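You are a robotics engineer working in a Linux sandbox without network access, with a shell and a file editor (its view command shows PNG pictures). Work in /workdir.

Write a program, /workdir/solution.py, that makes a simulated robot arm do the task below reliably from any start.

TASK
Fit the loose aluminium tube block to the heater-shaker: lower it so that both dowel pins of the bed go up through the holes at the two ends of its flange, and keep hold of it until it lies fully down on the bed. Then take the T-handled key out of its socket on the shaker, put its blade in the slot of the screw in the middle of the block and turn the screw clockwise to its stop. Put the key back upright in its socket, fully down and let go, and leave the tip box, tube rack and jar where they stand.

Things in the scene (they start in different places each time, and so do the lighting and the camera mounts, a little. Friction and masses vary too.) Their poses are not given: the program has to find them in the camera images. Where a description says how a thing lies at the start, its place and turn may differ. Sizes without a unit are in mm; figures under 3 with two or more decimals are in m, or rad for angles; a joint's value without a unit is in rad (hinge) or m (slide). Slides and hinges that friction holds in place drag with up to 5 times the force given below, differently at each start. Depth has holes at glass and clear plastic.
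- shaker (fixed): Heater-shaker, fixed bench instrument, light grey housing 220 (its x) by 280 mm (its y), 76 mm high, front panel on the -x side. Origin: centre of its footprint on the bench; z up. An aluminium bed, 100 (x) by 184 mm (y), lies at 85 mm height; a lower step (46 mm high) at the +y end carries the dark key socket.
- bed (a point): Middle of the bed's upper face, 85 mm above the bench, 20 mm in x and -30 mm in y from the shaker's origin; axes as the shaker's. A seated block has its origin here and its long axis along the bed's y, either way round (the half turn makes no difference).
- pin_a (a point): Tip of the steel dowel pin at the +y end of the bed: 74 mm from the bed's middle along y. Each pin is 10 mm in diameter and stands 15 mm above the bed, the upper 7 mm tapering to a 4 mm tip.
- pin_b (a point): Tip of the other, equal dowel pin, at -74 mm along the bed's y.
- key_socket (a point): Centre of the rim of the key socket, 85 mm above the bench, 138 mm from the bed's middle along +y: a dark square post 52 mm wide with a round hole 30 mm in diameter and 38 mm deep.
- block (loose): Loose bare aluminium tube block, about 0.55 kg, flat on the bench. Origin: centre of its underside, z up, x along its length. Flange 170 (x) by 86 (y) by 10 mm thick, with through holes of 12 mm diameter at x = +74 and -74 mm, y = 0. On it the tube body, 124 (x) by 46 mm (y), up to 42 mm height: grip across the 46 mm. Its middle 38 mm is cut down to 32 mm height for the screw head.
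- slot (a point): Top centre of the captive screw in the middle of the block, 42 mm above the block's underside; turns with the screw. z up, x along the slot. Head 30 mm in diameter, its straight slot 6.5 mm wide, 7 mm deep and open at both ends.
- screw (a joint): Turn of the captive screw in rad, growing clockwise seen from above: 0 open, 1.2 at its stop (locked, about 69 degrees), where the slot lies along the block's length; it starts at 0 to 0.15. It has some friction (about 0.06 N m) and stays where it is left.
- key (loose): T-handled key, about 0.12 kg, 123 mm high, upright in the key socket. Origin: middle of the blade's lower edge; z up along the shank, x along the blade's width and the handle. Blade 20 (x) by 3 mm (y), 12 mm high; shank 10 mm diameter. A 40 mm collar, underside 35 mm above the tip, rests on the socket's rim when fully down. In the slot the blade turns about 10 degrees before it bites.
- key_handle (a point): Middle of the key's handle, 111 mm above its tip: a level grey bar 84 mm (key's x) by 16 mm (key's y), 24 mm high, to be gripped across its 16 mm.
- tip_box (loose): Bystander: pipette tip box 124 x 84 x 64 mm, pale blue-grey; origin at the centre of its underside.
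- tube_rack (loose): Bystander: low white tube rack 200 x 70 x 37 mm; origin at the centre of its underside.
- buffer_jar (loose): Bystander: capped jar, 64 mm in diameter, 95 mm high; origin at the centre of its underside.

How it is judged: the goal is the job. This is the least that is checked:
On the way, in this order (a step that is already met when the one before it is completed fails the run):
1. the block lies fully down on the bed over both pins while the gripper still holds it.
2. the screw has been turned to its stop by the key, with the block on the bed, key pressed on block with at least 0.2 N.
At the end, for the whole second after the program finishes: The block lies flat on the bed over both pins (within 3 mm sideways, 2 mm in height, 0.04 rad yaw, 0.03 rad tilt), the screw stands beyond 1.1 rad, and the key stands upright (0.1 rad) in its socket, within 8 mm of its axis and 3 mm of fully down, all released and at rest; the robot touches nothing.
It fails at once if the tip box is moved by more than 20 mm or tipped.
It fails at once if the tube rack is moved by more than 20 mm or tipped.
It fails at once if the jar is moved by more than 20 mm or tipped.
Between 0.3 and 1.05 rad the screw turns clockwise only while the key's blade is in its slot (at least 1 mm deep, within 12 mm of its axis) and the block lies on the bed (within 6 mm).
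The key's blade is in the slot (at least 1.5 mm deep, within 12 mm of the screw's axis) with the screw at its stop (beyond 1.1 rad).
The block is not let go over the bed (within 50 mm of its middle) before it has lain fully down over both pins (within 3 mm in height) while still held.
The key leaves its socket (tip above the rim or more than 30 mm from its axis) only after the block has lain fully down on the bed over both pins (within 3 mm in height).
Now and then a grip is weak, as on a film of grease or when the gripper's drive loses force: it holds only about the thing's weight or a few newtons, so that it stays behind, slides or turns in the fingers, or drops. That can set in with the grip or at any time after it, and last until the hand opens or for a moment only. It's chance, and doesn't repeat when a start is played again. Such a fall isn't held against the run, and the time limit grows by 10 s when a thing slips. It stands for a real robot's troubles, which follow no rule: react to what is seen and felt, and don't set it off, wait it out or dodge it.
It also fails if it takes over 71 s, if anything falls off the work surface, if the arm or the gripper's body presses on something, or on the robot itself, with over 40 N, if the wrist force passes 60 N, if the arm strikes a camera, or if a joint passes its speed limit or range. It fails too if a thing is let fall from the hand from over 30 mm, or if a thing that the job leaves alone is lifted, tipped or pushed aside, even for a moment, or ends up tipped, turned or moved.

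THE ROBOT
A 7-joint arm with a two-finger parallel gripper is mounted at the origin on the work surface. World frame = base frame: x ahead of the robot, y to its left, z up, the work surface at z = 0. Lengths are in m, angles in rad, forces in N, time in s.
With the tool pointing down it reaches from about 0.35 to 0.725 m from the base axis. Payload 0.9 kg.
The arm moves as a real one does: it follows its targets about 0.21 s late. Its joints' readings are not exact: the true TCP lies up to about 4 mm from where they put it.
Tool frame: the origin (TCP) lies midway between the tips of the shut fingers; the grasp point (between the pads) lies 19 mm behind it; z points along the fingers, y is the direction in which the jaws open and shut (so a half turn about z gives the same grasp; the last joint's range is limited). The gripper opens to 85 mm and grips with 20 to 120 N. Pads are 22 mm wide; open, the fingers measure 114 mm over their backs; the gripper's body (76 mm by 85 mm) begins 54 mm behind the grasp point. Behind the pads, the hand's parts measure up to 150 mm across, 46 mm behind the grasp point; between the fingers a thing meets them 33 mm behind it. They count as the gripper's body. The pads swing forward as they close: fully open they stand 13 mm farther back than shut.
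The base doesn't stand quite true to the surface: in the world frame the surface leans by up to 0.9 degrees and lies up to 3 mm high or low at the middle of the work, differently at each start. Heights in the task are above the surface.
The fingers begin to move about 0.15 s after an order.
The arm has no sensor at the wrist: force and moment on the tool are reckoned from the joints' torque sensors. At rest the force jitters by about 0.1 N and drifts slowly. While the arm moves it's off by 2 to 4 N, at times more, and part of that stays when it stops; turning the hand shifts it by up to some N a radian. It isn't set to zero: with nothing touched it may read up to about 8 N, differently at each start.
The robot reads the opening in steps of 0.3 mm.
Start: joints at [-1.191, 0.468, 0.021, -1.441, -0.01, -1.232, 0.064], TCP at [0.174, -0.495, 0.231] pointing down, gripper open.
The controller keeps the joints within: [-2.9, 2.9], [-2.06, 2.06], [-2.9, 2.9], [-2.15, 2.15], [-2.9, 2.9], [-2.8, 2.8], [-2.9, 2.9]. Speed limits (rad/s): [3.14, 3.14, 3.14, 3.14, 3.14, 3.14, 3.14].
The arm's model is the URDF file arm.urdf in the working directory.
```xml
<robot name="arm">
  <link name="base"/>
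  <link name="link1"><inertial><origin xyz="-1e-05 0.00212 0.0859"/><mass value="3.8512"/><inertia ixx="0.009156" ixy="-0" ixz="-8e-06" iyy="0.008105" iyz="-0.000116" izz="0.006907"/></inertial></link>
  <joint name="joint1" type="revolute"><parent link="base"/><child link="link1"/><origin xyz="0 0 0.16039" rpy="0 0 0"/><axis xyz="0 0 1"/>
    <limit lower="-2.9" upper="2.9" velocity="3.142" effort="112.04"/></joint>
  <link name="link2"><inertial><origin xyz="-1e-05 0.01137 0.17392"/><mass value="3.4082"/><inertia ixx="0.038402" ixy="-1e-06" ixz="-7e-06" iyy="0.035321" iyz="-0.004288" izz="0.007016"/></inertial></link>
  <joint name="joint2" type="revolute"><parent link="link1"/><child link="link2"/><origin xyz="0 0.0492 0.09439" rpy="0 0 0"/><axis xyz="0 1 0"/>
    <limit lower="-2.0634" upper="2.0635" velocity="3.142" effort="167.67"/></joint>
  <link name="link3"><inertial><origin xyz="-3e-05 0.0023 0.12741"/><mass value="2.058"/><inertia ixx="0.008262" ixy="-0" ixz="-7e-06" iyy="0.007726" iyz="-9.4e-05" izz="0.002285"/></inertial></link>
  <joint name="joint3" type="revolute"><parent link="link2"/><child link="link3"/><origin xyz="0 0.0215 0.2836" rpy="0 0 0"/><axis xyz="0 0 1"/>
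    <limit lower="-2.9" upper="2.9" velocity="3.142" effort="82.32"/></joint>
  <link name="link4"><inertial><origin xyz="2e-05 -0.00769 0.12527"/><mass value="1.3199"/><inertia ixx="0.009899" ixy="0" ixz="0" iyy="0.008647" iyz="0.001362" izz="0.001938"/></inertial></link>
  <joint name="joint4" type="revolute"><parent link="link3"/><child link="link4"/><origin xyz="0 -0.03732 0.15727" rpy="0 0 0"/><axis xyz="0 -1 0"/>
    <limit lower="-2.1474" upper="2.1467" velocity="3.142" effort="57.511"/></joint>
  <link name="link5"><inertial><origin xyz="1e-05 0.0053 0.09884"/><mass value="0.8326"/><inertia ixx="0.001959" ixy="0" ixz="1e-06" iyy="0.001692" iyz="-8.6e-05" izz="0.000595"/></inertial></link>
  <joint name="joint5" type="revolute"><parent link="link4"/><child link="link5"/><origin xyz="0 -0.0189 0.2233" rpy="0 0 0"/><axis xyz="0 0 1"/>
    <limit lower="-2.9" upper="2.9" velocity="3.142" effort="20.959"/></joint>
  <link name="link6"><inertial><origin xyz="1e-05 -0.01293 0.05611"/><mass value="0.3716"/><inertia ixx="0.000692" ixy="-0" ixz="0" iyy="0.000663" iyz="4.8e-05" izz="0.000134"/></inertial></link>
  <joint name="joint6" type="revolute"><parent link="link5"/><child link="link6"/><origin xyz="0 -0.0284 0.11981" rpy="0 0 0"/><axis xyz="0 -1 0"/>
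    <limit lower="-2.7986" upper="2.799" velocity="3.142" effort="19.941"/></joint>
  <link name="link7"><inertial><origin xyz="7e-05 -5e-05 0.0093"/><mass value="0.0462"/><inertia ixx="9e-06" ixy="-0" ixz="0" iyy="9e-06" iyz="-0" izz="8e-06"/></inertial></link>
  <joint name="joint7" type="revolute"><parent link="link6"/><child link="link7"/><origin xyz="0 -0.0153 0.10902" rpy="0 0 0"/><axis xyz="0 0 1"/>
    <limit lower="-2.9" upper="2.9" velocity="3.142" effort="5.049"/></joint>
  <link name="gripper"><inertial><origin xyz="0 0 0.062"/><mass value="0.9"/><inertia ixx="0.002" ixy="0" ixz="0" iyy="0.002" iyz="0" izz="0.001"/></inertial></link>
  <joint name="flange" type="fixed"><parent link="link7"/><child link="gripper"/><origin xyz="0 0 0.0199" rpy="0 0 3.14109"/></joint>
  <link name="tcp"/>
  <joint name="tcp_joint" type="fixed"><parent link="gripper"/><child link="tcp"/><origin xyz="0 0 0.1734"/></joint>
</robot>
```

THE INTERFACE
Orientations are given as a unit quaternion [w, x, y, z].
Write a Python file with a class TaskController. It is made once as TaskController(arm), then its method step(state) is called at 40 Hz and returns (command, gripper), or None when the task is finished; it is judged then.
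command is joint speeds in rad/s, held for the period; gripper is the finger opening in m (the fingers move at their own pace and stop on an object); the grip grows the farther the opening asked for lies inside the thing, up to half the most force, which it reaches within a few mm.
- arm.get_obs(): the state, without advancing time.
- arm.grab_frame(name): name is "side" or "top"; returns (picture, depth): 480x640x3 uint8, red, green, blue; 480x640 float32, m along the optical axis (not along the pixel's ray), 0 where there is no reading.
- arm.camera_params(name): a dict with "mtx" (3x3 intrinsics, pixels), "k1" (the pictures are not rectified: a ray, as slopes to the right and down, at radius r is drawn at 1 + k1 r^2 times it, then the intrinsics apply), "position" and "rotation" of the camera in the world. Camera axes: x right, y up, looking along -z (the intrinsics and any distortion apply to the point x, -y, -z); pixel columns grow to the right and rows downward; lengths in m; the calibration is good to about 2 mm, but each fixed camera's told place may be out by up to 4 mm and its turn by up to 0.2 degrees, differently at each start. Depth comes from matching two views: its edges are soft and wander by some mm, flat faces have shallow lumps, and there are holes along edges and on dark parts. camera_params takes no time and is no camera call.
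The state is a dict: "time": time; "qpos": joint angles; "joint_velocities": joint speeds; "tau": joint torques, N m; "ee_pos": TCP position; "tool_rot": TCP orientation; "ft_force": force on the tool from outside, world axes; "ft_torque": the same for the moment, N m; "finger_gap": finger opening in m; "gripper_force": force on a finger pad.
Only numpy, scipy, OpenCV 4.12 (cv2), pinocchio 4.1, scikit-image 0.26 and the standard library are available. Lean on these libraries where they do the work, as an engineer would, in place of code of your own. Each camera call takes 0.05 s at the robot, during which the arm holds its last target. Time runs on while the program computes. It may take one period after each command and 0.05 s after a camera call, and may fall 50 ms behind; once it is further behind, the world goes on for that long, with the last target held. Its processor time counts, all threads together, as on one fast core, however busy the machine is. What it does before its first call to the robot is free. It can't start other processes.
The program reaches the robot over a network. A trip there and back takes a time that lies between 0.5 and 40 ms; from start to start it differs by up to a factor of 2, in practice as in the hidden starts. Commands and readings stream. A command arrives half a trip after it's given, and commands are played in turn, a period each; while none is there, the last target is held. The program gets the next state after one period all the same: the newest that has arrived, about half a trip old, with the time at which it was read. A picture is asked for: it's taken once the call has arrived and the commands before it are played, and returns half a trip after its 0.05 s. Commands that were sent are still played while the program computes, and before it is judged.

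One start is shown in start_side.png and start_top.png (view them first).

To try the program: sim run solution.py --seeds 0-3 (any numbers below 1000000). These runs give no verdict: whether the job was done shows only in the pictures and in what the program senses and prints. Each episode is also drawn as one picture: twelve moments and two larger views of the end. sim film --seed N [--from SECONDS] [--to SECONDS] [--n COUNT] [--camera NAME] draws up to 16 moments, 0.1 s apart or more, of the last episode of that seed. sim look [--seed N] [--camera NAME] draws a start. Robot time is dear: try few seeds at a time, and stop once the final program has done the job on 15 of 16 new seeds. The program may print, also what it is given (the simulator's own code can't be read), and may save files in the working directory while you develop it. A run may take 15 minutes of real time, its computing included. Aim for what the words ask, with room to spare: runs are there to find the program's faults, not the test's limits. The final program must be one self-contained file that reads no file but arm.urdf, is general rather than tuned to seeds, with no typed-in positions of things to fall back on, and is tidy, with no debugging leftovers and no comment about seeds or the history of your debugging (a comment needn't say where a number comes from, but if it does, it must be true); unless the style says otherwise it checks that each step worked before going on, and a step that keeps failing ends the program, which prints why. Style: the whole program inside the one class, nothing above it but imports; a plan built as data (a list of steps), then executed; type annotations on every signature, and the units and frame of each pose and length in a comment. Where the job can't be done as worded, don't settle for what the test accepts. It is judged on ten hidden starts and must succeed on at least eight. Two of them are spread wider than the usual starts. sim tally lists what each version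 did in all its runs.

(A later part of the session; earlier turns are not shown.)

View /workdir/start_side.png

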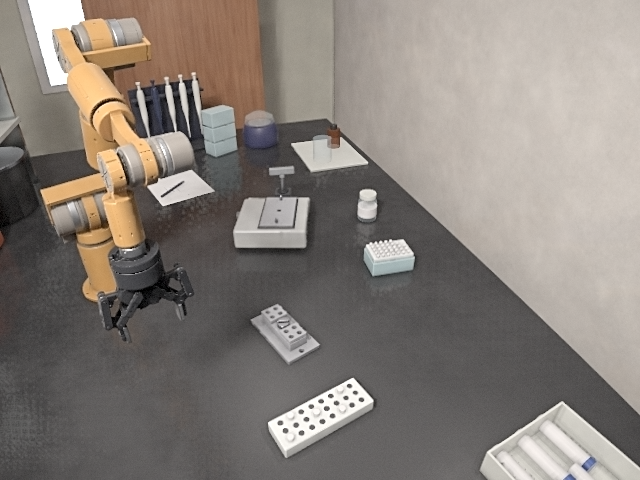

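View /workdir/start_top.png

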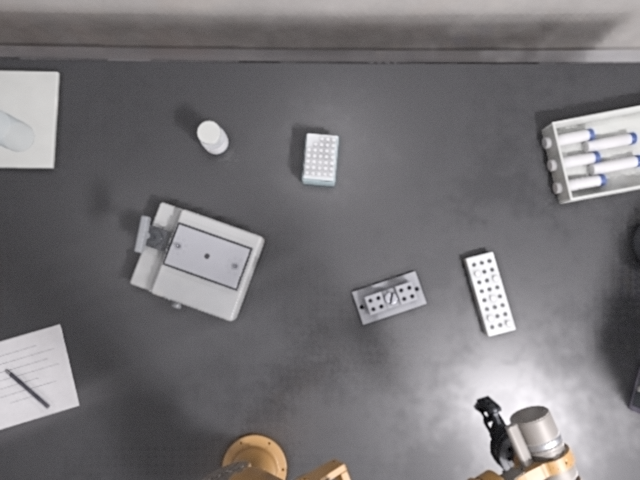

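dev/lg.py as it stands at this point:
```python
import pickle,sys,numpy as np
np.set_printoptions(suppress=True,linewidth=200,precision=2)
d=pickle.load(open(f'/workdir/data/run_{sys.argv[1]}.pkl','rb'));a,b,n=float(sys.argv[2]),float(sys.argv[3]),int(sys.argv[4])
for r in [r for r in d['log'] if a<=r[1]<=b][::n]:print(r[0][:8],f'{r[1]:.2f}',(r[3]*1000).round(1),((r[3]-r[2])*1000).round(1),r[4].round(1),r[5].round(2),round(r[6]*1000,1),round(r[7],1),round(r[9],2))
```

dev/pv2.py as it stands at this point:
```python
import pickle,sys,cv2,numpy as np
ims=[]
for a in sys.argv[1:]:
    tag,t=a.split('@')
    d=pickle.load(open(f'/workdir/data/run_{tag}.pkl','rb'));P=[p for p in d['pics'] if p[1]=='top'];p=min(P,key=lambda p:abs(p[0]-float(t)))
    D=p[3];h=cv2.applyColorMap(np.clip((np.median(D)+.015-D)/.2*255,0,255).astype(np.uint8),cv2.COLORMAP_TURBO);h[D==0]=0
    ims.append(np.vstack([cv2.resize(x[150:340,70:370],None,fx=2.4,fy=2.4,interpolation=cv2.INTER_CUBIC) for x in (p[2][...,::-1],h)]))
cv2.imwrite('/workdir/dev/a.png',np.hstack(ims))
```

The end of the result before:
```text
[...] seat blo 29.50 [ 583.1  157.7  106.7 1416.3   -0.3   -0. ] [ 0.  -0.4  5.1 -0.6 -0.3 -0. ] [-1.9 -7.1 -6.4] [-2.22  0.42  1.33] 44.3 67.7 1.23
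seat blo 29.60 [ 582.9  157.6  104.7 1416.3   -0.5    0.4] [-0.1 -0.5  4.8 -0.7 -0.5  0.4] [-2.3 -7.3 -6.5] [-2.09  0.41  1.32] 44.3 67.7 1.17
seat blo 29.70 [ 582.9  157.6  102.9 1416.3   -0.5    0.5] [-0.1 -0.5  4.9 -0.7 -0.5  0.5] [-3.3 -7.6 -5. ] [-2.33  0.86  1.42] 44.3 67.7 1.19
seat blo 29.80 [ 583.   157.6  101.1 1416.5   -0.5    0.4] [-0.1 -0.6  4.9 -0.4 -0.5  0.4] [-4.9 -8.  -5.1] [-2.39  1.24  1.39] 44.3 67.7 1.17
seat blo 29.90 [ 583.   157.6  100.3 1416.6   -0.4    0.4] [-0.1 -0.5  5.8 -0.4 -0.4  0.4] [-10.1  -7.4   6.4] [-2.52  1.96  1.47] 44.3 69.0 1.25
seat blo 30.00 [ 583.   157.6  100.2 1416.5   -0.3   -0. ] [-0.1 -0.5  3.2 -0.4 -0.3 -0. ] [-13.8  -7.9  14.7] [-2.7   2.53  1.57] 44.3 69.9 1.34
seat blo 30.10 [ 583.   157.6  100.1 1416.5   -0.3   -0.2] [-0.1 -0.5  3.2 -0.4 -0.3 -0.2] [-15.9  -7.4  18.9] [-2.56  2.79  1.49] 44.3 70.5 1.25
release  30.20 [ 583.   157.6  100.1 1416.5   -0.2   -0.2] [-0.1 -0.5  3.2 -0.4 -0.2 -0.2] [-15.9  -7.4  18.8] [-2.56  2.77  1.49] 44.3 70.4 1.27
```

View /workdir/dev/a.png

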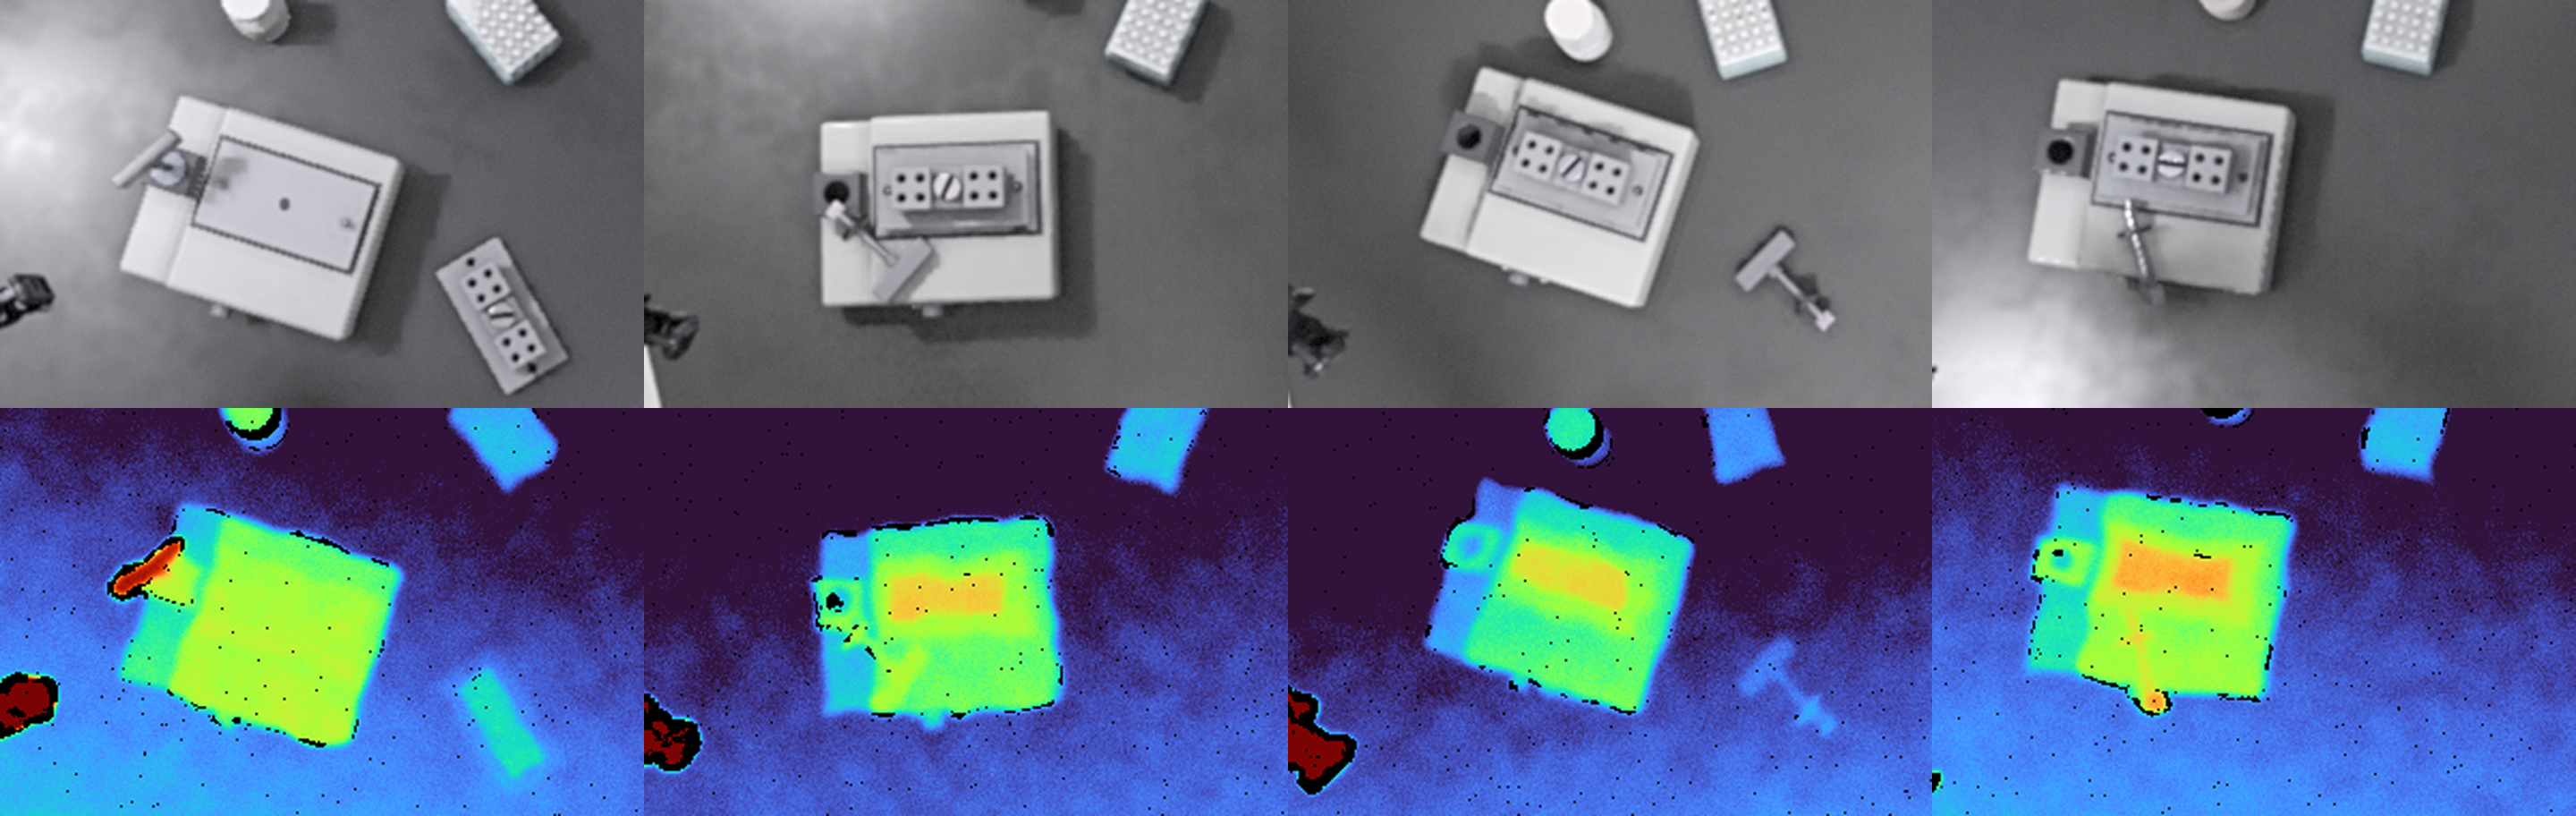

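```bash
cd /workdir; python dev/lg.py 0.1350 6.6 7.5 2;echo;  python dev/lg.py 0.1350 28.6 33.2 6; echo; python dev/lg.py 0.1350 37 39 6; echo; python dev/lg.py 0.1350 46.5 49 6;echo; python dev/lg.py 0.1435 41.2 44.5 5; sim film --seed 2 --from 29 --to 38.5 --n 8 --camera side;  python dev/pv2.py 0.1350@26.1 0.1350@34 0.1350@35.3
```

View /workdir/dev/a.png

```text
grip blo 6.62 [ 421.2 -130.7   12.8  553.9   -0.9   -1.3] [ 0.7 -0.3  0.8  0.  -0.9 -1.3] [-2.5 -0.1  4.1] [-0.25  0.   -0.09] 44.7 61.6 0.11
grip blo 6.67 [ 421.2 -130.8   12.9  554.    -0.9   -1.4] [ 0.8 -0.3  0.9  0.1 -0.9 -1.4] [-0.8  1.4 -9.1] [ 0.22 -0.02 -0.03] 44.7 62.3 0.13
grip blo 6.72 [ 421.2 -130.8   12.9  554.    -0.9   -1.4] [ 0.7 -0.3  0.9  0.1 -0.9 -1.4] [-1.   1.1 -8.4] [ 0.16  0.06 -0.02] 44.7 62.4 0.14
grip blo 6.77 [ 421.2 -130.8   12.9  554.    -0.9   -1.4] [ 0.7 -0.3  0.9  0.1 -0.9 -1.4] [-1.   1.1 -8.4] [ 0.17  0.07 -0.01] 44.7 62.4 0.14
grip blo 6.82 [ 421.3 -130.8   12.9  554.1   -0.9   -1.6] [ 0.8 -0.3  0.9  0.2 -0.9 -1.6] [-0.5  1.2 -3.7] [0.25 0.04 0.03] 44.7 62.8 0.14
grip blo 6.87 [ 421.2 -130.8   12.9  554.    -0.9   -1.5] [ 0.8 -0.3 -0.8  0.1 -0.9 -1.5] [-0.7  1.4 -5.9] [0.2  0.05 0.02] 45.3 27.1 0.15
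grip blo 6.92 [ 421.3 -130.8   12.9  554.1   -0.9   -1.5] [ 0.8 -0.3 -5.5  0.1 -0.9 -1.5] [-1.   1.7 -4.9] [0.23 0.12 0.03] 45.6 17.9 0.15
grip blo 6.97 [ 421.3 -130.8   12.9  554.    -0.9   -1.5] [  0.8  -0.3 -12.7   0.1  -0.9  -1.5] [-0.9  1.6 -5.1] [0.24 0.12 0.03] 45.6 16.1 0.16
grip blo 7.02 [ 421.2 -130.8   13.5  554.    -0.9   -1.4] [  0.7  -0.3 -21.3   0.1  -0.9  -1.4] [-0.1 -0.9 -4.8] [-0.   -0.08 -0.03] 45.6 15.8 0.13
grip blo 7.07 [ 420.8 -130.7   15.4  553.7   -0.5   -0.5] [  0.4  -0.2 -30.1  -0.2  -0.5  -0.5] [  0.2  -1.4 -12.4] [ 0.15 -0.14 -0.11] 44.3 56.8 0.09
grip blo 7.12 [ 419.7 -130.2   18.7  553.5    0.7    2.5] [ -0.8   0.3 -38.5  -0.4   0.7   2.5] [ -1.2   1.  -11.6] [ 0.24  0.06 -0.07] 44.3 68.9 0.13
grip blo 7.17 [ 418.9 -129.8   24.1  553.4    1.7    4.7] [ -1.5   0.7 -45.4  -0.5   1.7   4.7] [ -1.9   0.4 -10.7] [ 0.24  0.08 -0.1 ] 44.3 68.9 0.08
grip blo 7.22 [ 419.  -129.8   31.4  553.6    1.7    4.7] [ -1.5   0.7 -50.3  -0.3   1.7   4.7] [ -1.5   0.6 -11.5] [ 0.26  0.06 -0.08] 44.3 68.9 0.11
grip blo 7.27 [ 419.4 -129.9   40.3  553.7    1.5    4. ] [ -1.1   0.6 -53.1  -0.2   1.5   4. ] [ -1.7   0.6 -10.2] [ 0.19  0.   -0.1 ] 44.3 68.9 0.1
grip blo 7.32 [ 419.8 -130.    50.4  553.7    1.4    3.3] [ -0.7   0.5 -53.8  -0.2   1.4   3.3] [ -1.9   0.5 -11.3] [ 0.27  0.04 -0.1 ] 44.3 68.9 0.1
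grip blo 7.37 [ 420.1 -130.    61.1  553.7    1.3    2.7] [ -0.4   0.4 -52.3  -0.2   1.3   2.7] [ -0.1   2.3 -10.8] [0.2  0.11 0.08] 44.3 68.9 0.26
grip blo 7.42 [ 420.3 -130.1   72.2  553.8    1.2    2.1] [ -0.2   0.4 -48.4  -0.1   1.2   2.1] [ -0.3   0.2 -10.3] [ 0.25  0.08 -0.02] 44.3 68.9 0.18
grip blo 7.47 [ 420.6 -130.1   83.2  553.8    1.     1.3] [  0.1   0.3 -42.2  -0.1   1.    1.3] [ -1.4   1.  -11. ] [ 0.29  0.07 -0.07] 44.3 68.9 0.12

grip blo 28.62 [540.4 121.3 136.3 627.2   4.   19.2] [ 0.9 -0.1 17.2 -0.2  0.3 -1.4] [-1.   0.6 -3.1] [ 0.18  0.06 -0.05] 72.0 0.0 -0.25
grip blo 28.77 [540.2 121.2 125.9 626.8   4.   19.3] [ 0.9 -0.3 17.3 -0.5  0.3 -1.4] [-1.1  0.3 -2.4] [ 0.15  0.04 -0.06] 72.0 0.0 -0.26
grip blo 28.92 [539.9 121.  115.8 626.5   3.9  19.7] [ 0.7 -0.4  7.2 -0.8  0.2 -0.9] [-1.   1.5 -4.8] [0.24 0.13 0.  ] 72.0 0.0 -0.2
grip blo 29.07 [539.7 120.9 110.9 626.4   3.8  20. ] [ 0.5 -0.5  2.6 -1.   0.1 -0.7] [-0.9 -0.3 -4.7] [ 0.31  0.13 -0.08] 72.0 0.0 -0.27
grip blo 29.22 [540.  121.  109.7 626.3   4.1  18.8] [ 0.8 -0.5  3.7 -1.   0.4 -1.8] [-0.8 -2.1 -3.5] [ 0.32  0.09 -0.14] 72.0 0.0 -0.33
grip blo 29.37 [540.  120.9 107.9 626.3   4.2  18.7] [ 0.8 -0.5  4.2 -1.1  0.4 -1.9] [-1.8  0.2 -3.2] [ 0.21  0.04 -0.12] 72.0 0.0 -0.31
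grip blo 29.52 [539.9 120.9 105.7 626.2   4.1  19. ] [ 0.8 -0.6  4.2 -1.2  0.3 -1.6] [-2.4 -0.8 -2.5] [ 0.19 -0.01 -0.19] 72.0 0.0 -0.39
grip blo 29.67 [539.8 121.  103.4 626.4   4.   19.1] [ 0.7 -0.5  4.2 -0.9  0.3 -1.5] [-1.7 -0.3 -3. ] [ 0.21  0.04 -0.12] 72.0 0.0 -0.31
grip blo 29.82 [539.8 121.3 101.3 627.    3.9  18.9] [ 0.8 -0.2  4.3 -0.3  0.2 -1.8] [-1.7 -1.7 -1.1] [-0.06 -0.05 -0.17] 72.0 0.9 -0.35
grip blo 29.97 [540.3 121.   99.6 626.5   3.8  17.4] [ 1.3 -0.4  4.8 -0.8  0.1 -3.2] [-1.5 -3.   0.6] [-0.3  -0.17 -0.19] 72.0 1.5 -0.39
grip blo 30.12 [540.2 120.8  97.2 626.5   3.6  17.5] [ 1.3 -0.6  4.7 -0.9 -0.2 -3.1] [ 0.8 -3.6  0.5] [-0.46 -0.15 -0.05] 72.0 1.9 -0.24
grip blo 30.27 [538.8 121.4  93.9 626.9   3.7  20.9] [-0.1 -0.1  3.6 -0.4 -0.1  0.3] [-1.4  0.3 -2.5] [ 0.15  0.04 -0.08] 72.0 0.0 -0.27
grip blo 30.42 [539.  121.6  91.8 627.1   3.8  20.2] [ 0.2  0.1  3.8 -0.2  0.  -0.4] [-1.2  0.3 -2.6] [ 0.16  0.04 -0.07] 72.0 0.0 -0.27
grip blo 30.57 [539.2 121.6  89.8 627.    3.9  19.5] [ 0.4  0.1  4.1 -0.3  0.2 -1.1] [-0.9 -0.2 -4.2] [ 0.29  0.11 -0.08] 72.0 0.0 -0.28
grip blo 30.72 [539.2 121.5  87.6 627.1   3.9  19.3] [ 0.5  0.   4.1 -0.2  0.1 -1.3] [-1.  -0.1 -4.1] [ 0.27  0.12 -0.07] 72.0 0.0 -0.26
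grip blo 30.87 [539.3 121.5  87.3 626.9   3.8  19.1] [ 0.6 -0.   1.7 -0.4  0.1 -1.5] [-4.2 -0.1  6.9] [-0.12  0.62 -0.12] 72.0 5.4 -0.21
grip blo 31.02 [539.3 121.5  87.3 627.    3.8  19.1] [ 0.5  0.  -1.4 -0.4  0.1 -1.5] [-4.1 -0.2  6.9] [-0.12  0.62 -0.13] 72.0 5.4 -0.21
grip blo 31.17 [539.3 121.5  87.3 627.    3.8  19.2] [  0.3   0.  -10.   -0.3   0.1  -1.4] [-2.8  0.   6.3] [-0.03  0.37 -0.09] 72.0 5.1 -0.21
grip blo 31.32 [536.8 120.9  89.3 627.4   2.   26.8] [-2.2 -0.5 -7.9  0.1 -1.7  6.1] [ 0.   0.5 -3.5] [0.19 0.16 0.06] 72.0 0.0 -0.03
grip blo 31.47 [538.4 121.4  94.5 627.6   3.3  22.5] [-0.7 -0.  -2.8  0.2 -0.5  1.9] [-0.5  0.8 -3.7] [ 0.22  0.11 -0.01] 72.0 0.0 -0.02
grip blo 31.62 [539.  121.6  96.6 627.7   3.9  20.6] [-0.1  0.2 -0.7  0.3  0.1 -0.1] [-0.4  1.5 -5. ] [0.28 0.18 0.03] 72.0 0.0 0.1
grip blo 31.77 [539.2 121.7  97.3 627.7   4.1  19.9] [ 0.2  0.2  0.1  0.3  0.3 -0.7] [-0.7  1.3 -4.4] [0.25 0.14 0.  ] 72.0 0.0 0.13
grip blo 31.92 [539.3 121.7  97.6 627.7   4.2  19.5] [ 0.3  0.3  0.4  0.4  0.4 -1.1] [-0.7  1.8 -4.4] [0.23 0.13 0.03] 72.0 0.0 0.22
grip blo 32.07 [539.4 121.8  97.8 627.5   4.2  19.3] [ 0.4  0.3  0.5  0.1  0.5 -1.3] [-1.   1.8 -4.8] [0.24 0.12 0.  ] 65.2 0.0 0.2
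grip blo 32.22 [540.4 120.8  98.8 625.7   1.6  17.4] [ 1.4 -0.6  1.5 -1.7 -2.1 -3.3] [ 0.6 -2.8 -3.5] [-0.68 -0.27 -0.4 ] 45.0 60.6 -0.49
grip blo 32.37 [540.4 120.8  98.8 625.7   1.6  17.3] [ 1.4 -0.7  1.5 -1.7 -2.1 -3.3] [ 0.9 -2.4 -6.8] [-0.61 -0.4  -0.31] 45.0 61.3 -0.47
grip blo 32.52 [540.4 120.8  98.8 625.7   1.6  17.3] [ 1.4 -0.7 -4.8 -1.7 -2.1 -3.4] [ 0.7 -2.4 -6.8] [-0.62 -0.41 -0.32] 45.0 61.3 -0.48
grip blo 32.67 [539.7 120.6 100.  625.9   1.1  19. ] [  0.7  -0.9 -25.6  -1.4  -2.6  -1.6] [  3.4  -3.9 -12.7] [-0.93 -0.86 -0.47] 45.0 61.9 -0.59
grip blo 32.82 [537.9 120.6 113.  627.7   1.4  24.9] [ -1.1  -0.8 -28.8   0.3  -2.4   4.3] [ -0.7   0.3 -12.6] [ 0.44  0.14 -0.04] 45.0 61.3 -0.17
carry bl 32.97 [539.2 121.9 131.7 628.8   3.9  20.3] [ -0.2   0.5 -10.6   0.6   0.5   1.2] [-2.2  0.9 -9.2] [ 0.26 -0.01 -0.14] 45.0 61.3 -0.12
carry bl 33.12 [539.8 122.1 139.9 629.1   4.9  17.3] [ -4.3   2.1  -2.  -10.4   4.9  17.3] [ -1.6  -0.2 -10.3] [ 0.25  0.09 -0.1 ] 45.0 61.3 -0.15

seat blo 37.02 [ 547.9  120.7  126.7 1284.3   -0.1   -1.3] [ 0.9 -0.   5.3  0.  -0.1 -1.3] [-1.6 -0.6 -9. ] [ 0.11  0.13 -0.09] 45.0 61.2 0.1
seat blo 37.17 [ 548.8  120.9  124.5 1284.2    0.5   -3.7] [ 1.8  0.2  5.8  0.   0.5 -3.7] [ -0.5   0.8 -10.3] [0.1  0.22 0.03] 45.0 61.2 0.22
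seat blo 37.32 [ 547.9  120.7  121.2 1284.2    0.1   -2.1] [ 0.9 -0.   5.2 -0.   0.1 -2.1] [-1.3  1.5 -9.2] [0.03 0.13 0.06] 45.0 61.2 0.25
seat blo 37.47 [ 547.7  120.6  118.4 1284.2   -0.1   -1.8] [ 0.7 -0.1  5.1 -0.  -0.1 -1.8] [ -0.9   2.  -10. ] [0.03 0.19 0.11] 45.0 61.2 0.3
seat blo 37.62 [ 547.6  120.6  115.6 1284.2   -0.1   -1.7] [ 0.6 -0.1  5.  -0.  -0.1 -1.7] [-0.5 -0.1 -8.5] [ 0.07  0.12 -0.04] 45.0 61.2 0.15
seat blo 37.77 [ 547.5  120.6  112.9 1284.2   -0.2   -1.6] [ 0.6 -0.1  5.  -0.  -0.2 -1.6] [ 0.5  0.  -9.2] [0.09 0.19 0.01] 45.0 61.2 0.17
seat blo 37.92 [ 548.1  120.4  111.2 1284.6   -0.5   -3.1] [ 1.1 -0.3  6.   0.3 -0.5 -3.1] [-2.2 -3.8  0.9] [-0.38  0.28  0.15] 45.0 61.4 0.1
seat blo 38.07 [ 548.8  119.5  110.  1284.3   -1.9   -5.2] [ 1.8 -1.2  7.5  0.1 -1.9 -5.2] [-1.7 -7.3  1.1] [-0.79  0.52  0.14] 45.0 61.6 0.12
seat blo 38.22 [ 548.6  118.4  107.3 1280.3   -3.8   -4.7] [ 1.6 -2.3  7.5 -3.9 -3.8 -4.7] [-8.1 -8.1  4.2] [-0.67  1.39 -0.56] 45.0 59.5 -0.52
seat blo 38.37 [ 547.6  118.3  106.2 1281.5   -4.2   -2.2] [ 0.7 -2.4  3.1 -2.7 -4.2 -2.2] [-11.7  -4.8  17.1] [ 0.02  1.91 -0.33] 44.7 60.6 -0.32
seat blo 38.52 [ 547.7  118.3  106.2 1281.4   -4.2   -2.3] [ 0.7 -2.4  1.5 -2.8 -4.2 -2.3] [-10.7  -5.   15.4] [ 0.01  1.7  -0.4 ] 44.7 60.5 -0.33
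seat blo 38.67 [ 547.7  118.3  106.2 1281.4   -4.2   -2.3] [  0.7  -2.4 -13.1  -2.8  -4.2  -2.3] [-9.4 -4.7 14.4] [ 0.03  1.5  -0.41] 44.7 60.4 -0.32
seat blo 38.82 [ 546.5  118.5  109.3 1281.7   -4.1    2.1] [ -0.4  -2.2 -18.   -2.5  -4.1   2.1] [ -0.8   1.8 -10.8] [0.03 0.15 0.06] 44.7 61.7 -0.12
seat blo 38.97 [ 546.1  119.1  119.7 1282.7   -3.3    3.1] [-1.7 -3.9 -7.5 -1.6 -3.3  3.1] [-0.4  2.3 -9.9] [0.04 0.22 0.14] 44.7 61.8 -0.05

seat blo 46.52 [ 421.3 -130.6   60.7  554.2   -0.5   -1.9] [ 0.8 -0.1  2.9  0.3 -0.5 -1.9] [  1.    0.5 -10.4] [0.25 0.16 0.08] 44.7 61.9 -0.12
seat blo 46.67 [ 421.4 -130.6   59.6  554.2   -0.5   -2.2] [ 0.9 -0.1  6.3  0.3 -0.5 -2.2] [  0.    1.3 -11. ] [0.27 0.14 0.04] 44.7 61.9 -0.16
seat blo 46.82 [ 421.2 -130.6   56.   554.1   -0.3   -1.6] [ 0.7 -0.1  7.3  0.2 -0.3 -1.6] [ -0.6   0.3 -10.4] [ 0.26  0.1  -0.02] 44.7 61.9 -0.22
seat blo 46.97 [ 421.1 -130.6   51.7  554.    -0.2   -1.3] [ 0.6 -0.1  7.5  0.1 -0.2 -1.3] [-0.4 -1.5 -9.7] [ 0.28  0.08 -0.08] 44.7 61.9 -0.28
seat blo 47.12 [ 421.1 -130.7   47.3  553.9   -0.3   -1.4] [ 0.6 -0.2  7.6 -0.  -0.3 -1.4] [ -1.6  -0.3 -11.9] [ 0.38  0.1  -0.12] 44.7 61.9 -0.33
seat blo 47.27 [ 421.1 -130.8   42.9  553.6   -0.3   -1.4] [ 0.6 -0.3  7.6 -0.3 -0.3 -1.4] [ -0.6   0.1 -10.4] [ 0.26  0.09 -0.04] 44.7 61.9 -0.24
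seat blo 47.42 [ 421.  -131.    38.4  553.2   -0.5   -1.4] [ 0.5 -0.5  7.6 -0.7 -0.5 -1.4] [-0.3 -0.9 -8.9] [ 0.2   0.05 -0.06] 44.7 61.9 -0.25
seat blo 47.57 [ 421.  -131.1   33.9  553.1   -0.5   -1.4] [ 0.5 -0.6  7.6 -0.8 -0.5 -1.4] [ -1.2  -0.1 -10. ] [ 0.24  0.06 -0.09] 44.7 61.9 -0.28
seat blo 47.72 [ 421.  -131.1   29.4  553.    -0.5   -1.4] [ 0.5 -0.6  7.7 -0.9 -0.5 -1.4] [-0.5 -0.4 -9.9] [ 0.25  0.08 -0.05] 44.7 61.9 -0.25
seat blo 47.87 [ 421.  -131.2   24.9  552.9   -0.5   -1.4] [ 0.5 -0.7  7.6 -1.  -0.5 -1.4] [ -1.    2.3 -10.5] [0.19 0.09 0.  ] 44.7 61.9 -0.19
seat blo 48.02 [ 421.  -131.2   20.4  552.8   -0.5   -1.4] [ 0.5 -0.7  7.6 -1.1 -0.5 -1.4] [  1.3   0.6 -10.2] [0.23 0.16 0.11] 44.7 61.9 -0.09
seat blo 48.17 [ 421.  -131.3   15.9  552.7   -0.6   -1.5] [ 0.5 -0.8  7.7 -1.2 -0.6 -1.5] [ 0.4 -0.  -7.9] [ 0.17  0.17 -0.  ] 44.7 62.2 -0.2
seat blo 48.32 [ 421.4 -131.3   13.8  553.1   -1.2   -1.7] [ 0.9 -0.8  2.9 -0.8 -1.2 -1.7] [-5.5  6.7 38.6] [ 1.03  1.88 -0.07] 44.7 67.9 -0.24
seat blo 48.47 [ 421.4 -131.3   13.8  553.2   -1.5   -1.7] [ 0.9 -0.8  2.8 -0.7 -1.5 -1.7] [-6.4  6.5 40.1] [ 1.1   2.11 -0.08] 44.7 68.1 -0.25
seat blo 48.62 [ 421.4 -131.3   13.8  553.2   -1.5   -1.8] [ 0.9 -0.8  2.9 -0.7 -1.5 -1.8] [-6.4  6.5 40.2] [ 1.1   2.11 -0.09] 44.7 68.1 -0.24
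seat blo 48.77 [ 422.4 -131.5   12.4  553.5   -2.3   -5.1] [ 1.9 -1.1  1.4 -0.4 -2.3 -5.1] [ 0.5  1.6 -4.2] [0.23 0.19 0.1 ] 59.0 0.0 -0.09
seat blo 48.92 [ 421.8 -131.4   11.8  553.5   -1.9   -3.5] [ 1.3 -0.9  0.8 -0.4 -1.9 -3.5] [-0.1  1.7 -3.4] [0.16 0.12 0.05] 72.0 0.0 -0.13

insert b 41.21 [ 583.3  163.4  210.9 -594.6    0.7   -2.6] [ 0.7 -0.2  1.6 -0.6  0.7 -2.6] [-1.3 -4.6 11.9] [-1.    0.36 -0.19] 15.3 62.2 -0.39
turn scr 41.33 [ 583.3  163.4  210.9 -594.6    0.7   -2.6] [ 0.7 -0.2  1.6 39.4  0.7 -2.6] [-1.2 -4.6 11.9] [-0.99  0.34 -0.21] 15.3 62.2 -0.41
turn scr 41.46 [ 583.3  163.5  210.9 -604.2    0.8   -2.6] [  0.7  -0.2   1.6 129.8   0.8  -2.6] [-1.1 -4.  11.9] [-0.81  0.33 -0.1 ] 15.3 62.2 0.13
turn scr 41.58 [ 583.5  163.5  210.9 -659.1    0.9   -3.3] [  0.9  -0.1   1.6 174.9   0.9  -3.3] [-0.1 -2.6  7.9] [-1.03  0.07 -0.07] 15.3 62.1 0.17
turn scr 41.71 [ 583.6  163.5  210.9 -741.5    1.    -3.6] [  1.   -0.1   1.6 192.5   1.   -3.6] [-0.7 -4.6  9.7] [-1.32  0.24  0.02] 15.3 62.1 0.27
turn scr 41.83 [ 583.6  163.4  210.9 -834.4    0.8   -3.4] [  1.   -0.2   1.6 199.5   0.8  -3.4] [-1.9 -5.2 10.1] [-1.51  0.54  0.04] 15.3 62.5 0.27
turn scr 41.96 [ 583.6  163.5  210.9 -931.8    0.8   -3.4] [  1.   -0.2   1.6 202.2   0.8  -3.4] [-1.7 -5.   9.5] [-1.52  0.52  0.07] 15.3 62.7 0.32
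turn scr 42.08 [  583.6   163.5   210.9 -1031.      0.9    -3.5] [  1.   -0.1   1.6 203.    0.9  -3.5] [-1.7 -5.3  9.8] [-1.56  0.49  0.01] 15.3 62.7 0.25
turn scr 42.21 [  583.6   163.5   210.9 -1130.8     0.9    -3.5] [  1.   -0.1   1.6 203.2   0.9  -3.5] [-0.4 -4.6  9.5] [-1.32  0.13 -0.16] 15.3 62.7 0.09
turn scr 42.33 [  583.6   163.5   210.9 -1230.7     0.9    -3.6] [  1.   -0.1   1.6 203.3   0.9  -3.6] [-1.2 -5.9  9.9] [-1.71  0.29 -0.21] 15.3 62.6 0.03
turn scr 42.46 [  583.7   163.5   210.9 -1330.7     1.     -3.7] [  1.   -0.1   1.6 203.3   1.   -3.7] [ 1.2 -4.6  8.8] [-1.4  -0.34 -0.42] 15.3 62.6 -0.17
turn scr 42.58 [  583.7   163.5   210.9 -1430.7     1.     -3.8] [  1.1  -0.1   1.6 203.3   1.   -3.8] [-0.2 -4.1  9.3] [-1.23  0.05 -0.18] 15.3 62.6 0.06
turn scr 42.71 [  583.8   163.5   210.9 -1530.7     1.1    -4. ] [  1.1  -0.1   1.6 203.3   1.1  -4. ] [ 1.  -4.   8.3] [-1.29 -0.14 -0.32] 15.3 62.6 -0.06
turn scr 42.83 [  583.8   163.5   210.9 -1630.7     1.1    -4.1] [  1.2  -0.1   1.6 203.    1.1  -4.1] [ 1.3 -3.7  7.7] [-1.2  -0.16 -0.27] 15.3 62.6 -0.03
turn scr 42.96 [  583.9   163.5   210.9 -1730.3     1.1    -4.3] [  1.2  -0.1   1.6 175.9   1.1  -4.3] [ 1.6 -4.1  7.6] [-1.34 -0.21 -0.37] 15.3 62.5 -0.13
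turn scr 43.08 [  583.9   163.5   210.9 -1820.5     1.1    -4.4] [  1.3  -0.1   1.6 129.2   1.1  -4.4] [ 2.1 -4.3  9.2] [-1.26 -0.68 -0.42] 15.3 62.5 -0.18
turn scr 43.21 [  583.9   163.5   210.9 -1888.9     1.1    -4.5] [ 1.3 -0.1  1.6 98.3  1.1 -4.5] [ 2.2 -5.   7.8] [-1.52 -0.39 -0.5 ] 15.3 62.5 -0.27
turn scr 43.33 [  584.    163.5   210.9 -1939.5     1.2    -4.6] [ 1.3 -0.1  1.6 85.2  1.2 -4.6] [ 2.5 -5.3  7.8] [-1.62 -0.5  -0.57] 15.3 62.5 -0.33
turn scr 43.46 [  584.    163.5   210.9 -1981.8     1.2    -4.6] [ 1.4 -0.1  1.6 80.4  1.2 -4.6] [ 3.2 -3.6  7.4] [-1.1  -0.66 -0.23] 15.3 62.5 -0.01
turn scr 43.58 [  584.    163.6   210.9 -2020.3     1.2    -4.7] [ 1.4 -0.1  1.6 79.4  1.2 -4.7] [ 2.7 -3.1  7.7] [-0.93 -0.51 -0.02] 15.3 62.9 0.2
turn scr 43.71 [  584.    163.6   210.9 -2057.4     1.2    -4.7] [ 1.3 -0.   1.6 79.8  1.2 -4.7] [ 2.7 -5.   8.3] [-1.51 -0.62 -0.32] 15.3 63.6 -0.09
turn scr 43.83 [  584.    163.6   210.9 -2094.      1.2    -4.7] [ 1.3 -0.   1.6 80.7  1.2 -4.7] [ 1.8 -5.1  8.9] [-1.53 -0.44 -0.15] 15.3 65.0 0.08
turn scr 43.96 [  584.    163.6   210.9 -2129.5     1.3    -4.6] [  1.3   0.    1.6 -14.    1.3  -4.6] [ 2.2 -3.7  9.3] [-1.13 -0.58  0.1 ] 15.3 66.3 0.32
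turn scr 44.08 [  584.    163.6   210.9 -2134.9     1.3    -4.6] [   1.3    0.     1.6 -152.3    1.3   -4.6] [ 2.8 -4.8  8.3] [-1.44 -0.59 -0.21] 15.3 65.8 -0.44
turn scr 44.21 [  584.    163.6   210.9 -2074.3     1.3    -4.7] [   1.3    0.     1.6 -231.4    1.3   -4.7] [ 4.4 -5.7  9.7] [-1.67 -1.41 -0.86] 15.3 62.9 -1.08
turn scr 44.33 [  584.    163.6   210.9 -1966.7     1.4    -4.8] [   1.4    0.     1.6 -203.1    1.4   -4.8] [ 2.2 -4.1 11. ] [-1.11 -1.03 -0.81] 15.3 62.1 -1.04
turn scr 44.46 [  584.    163.6   210.9 -1860.2     1.4    -4.7] [  1.3   0.    1.6 -99.4   1.4  -4.7] [ 0.6 -4.   9.6] [-1.18 -0.26 -0.81] 15.3 62.0 -1.02
picture: /workdir/pics/part_0_2.png
```

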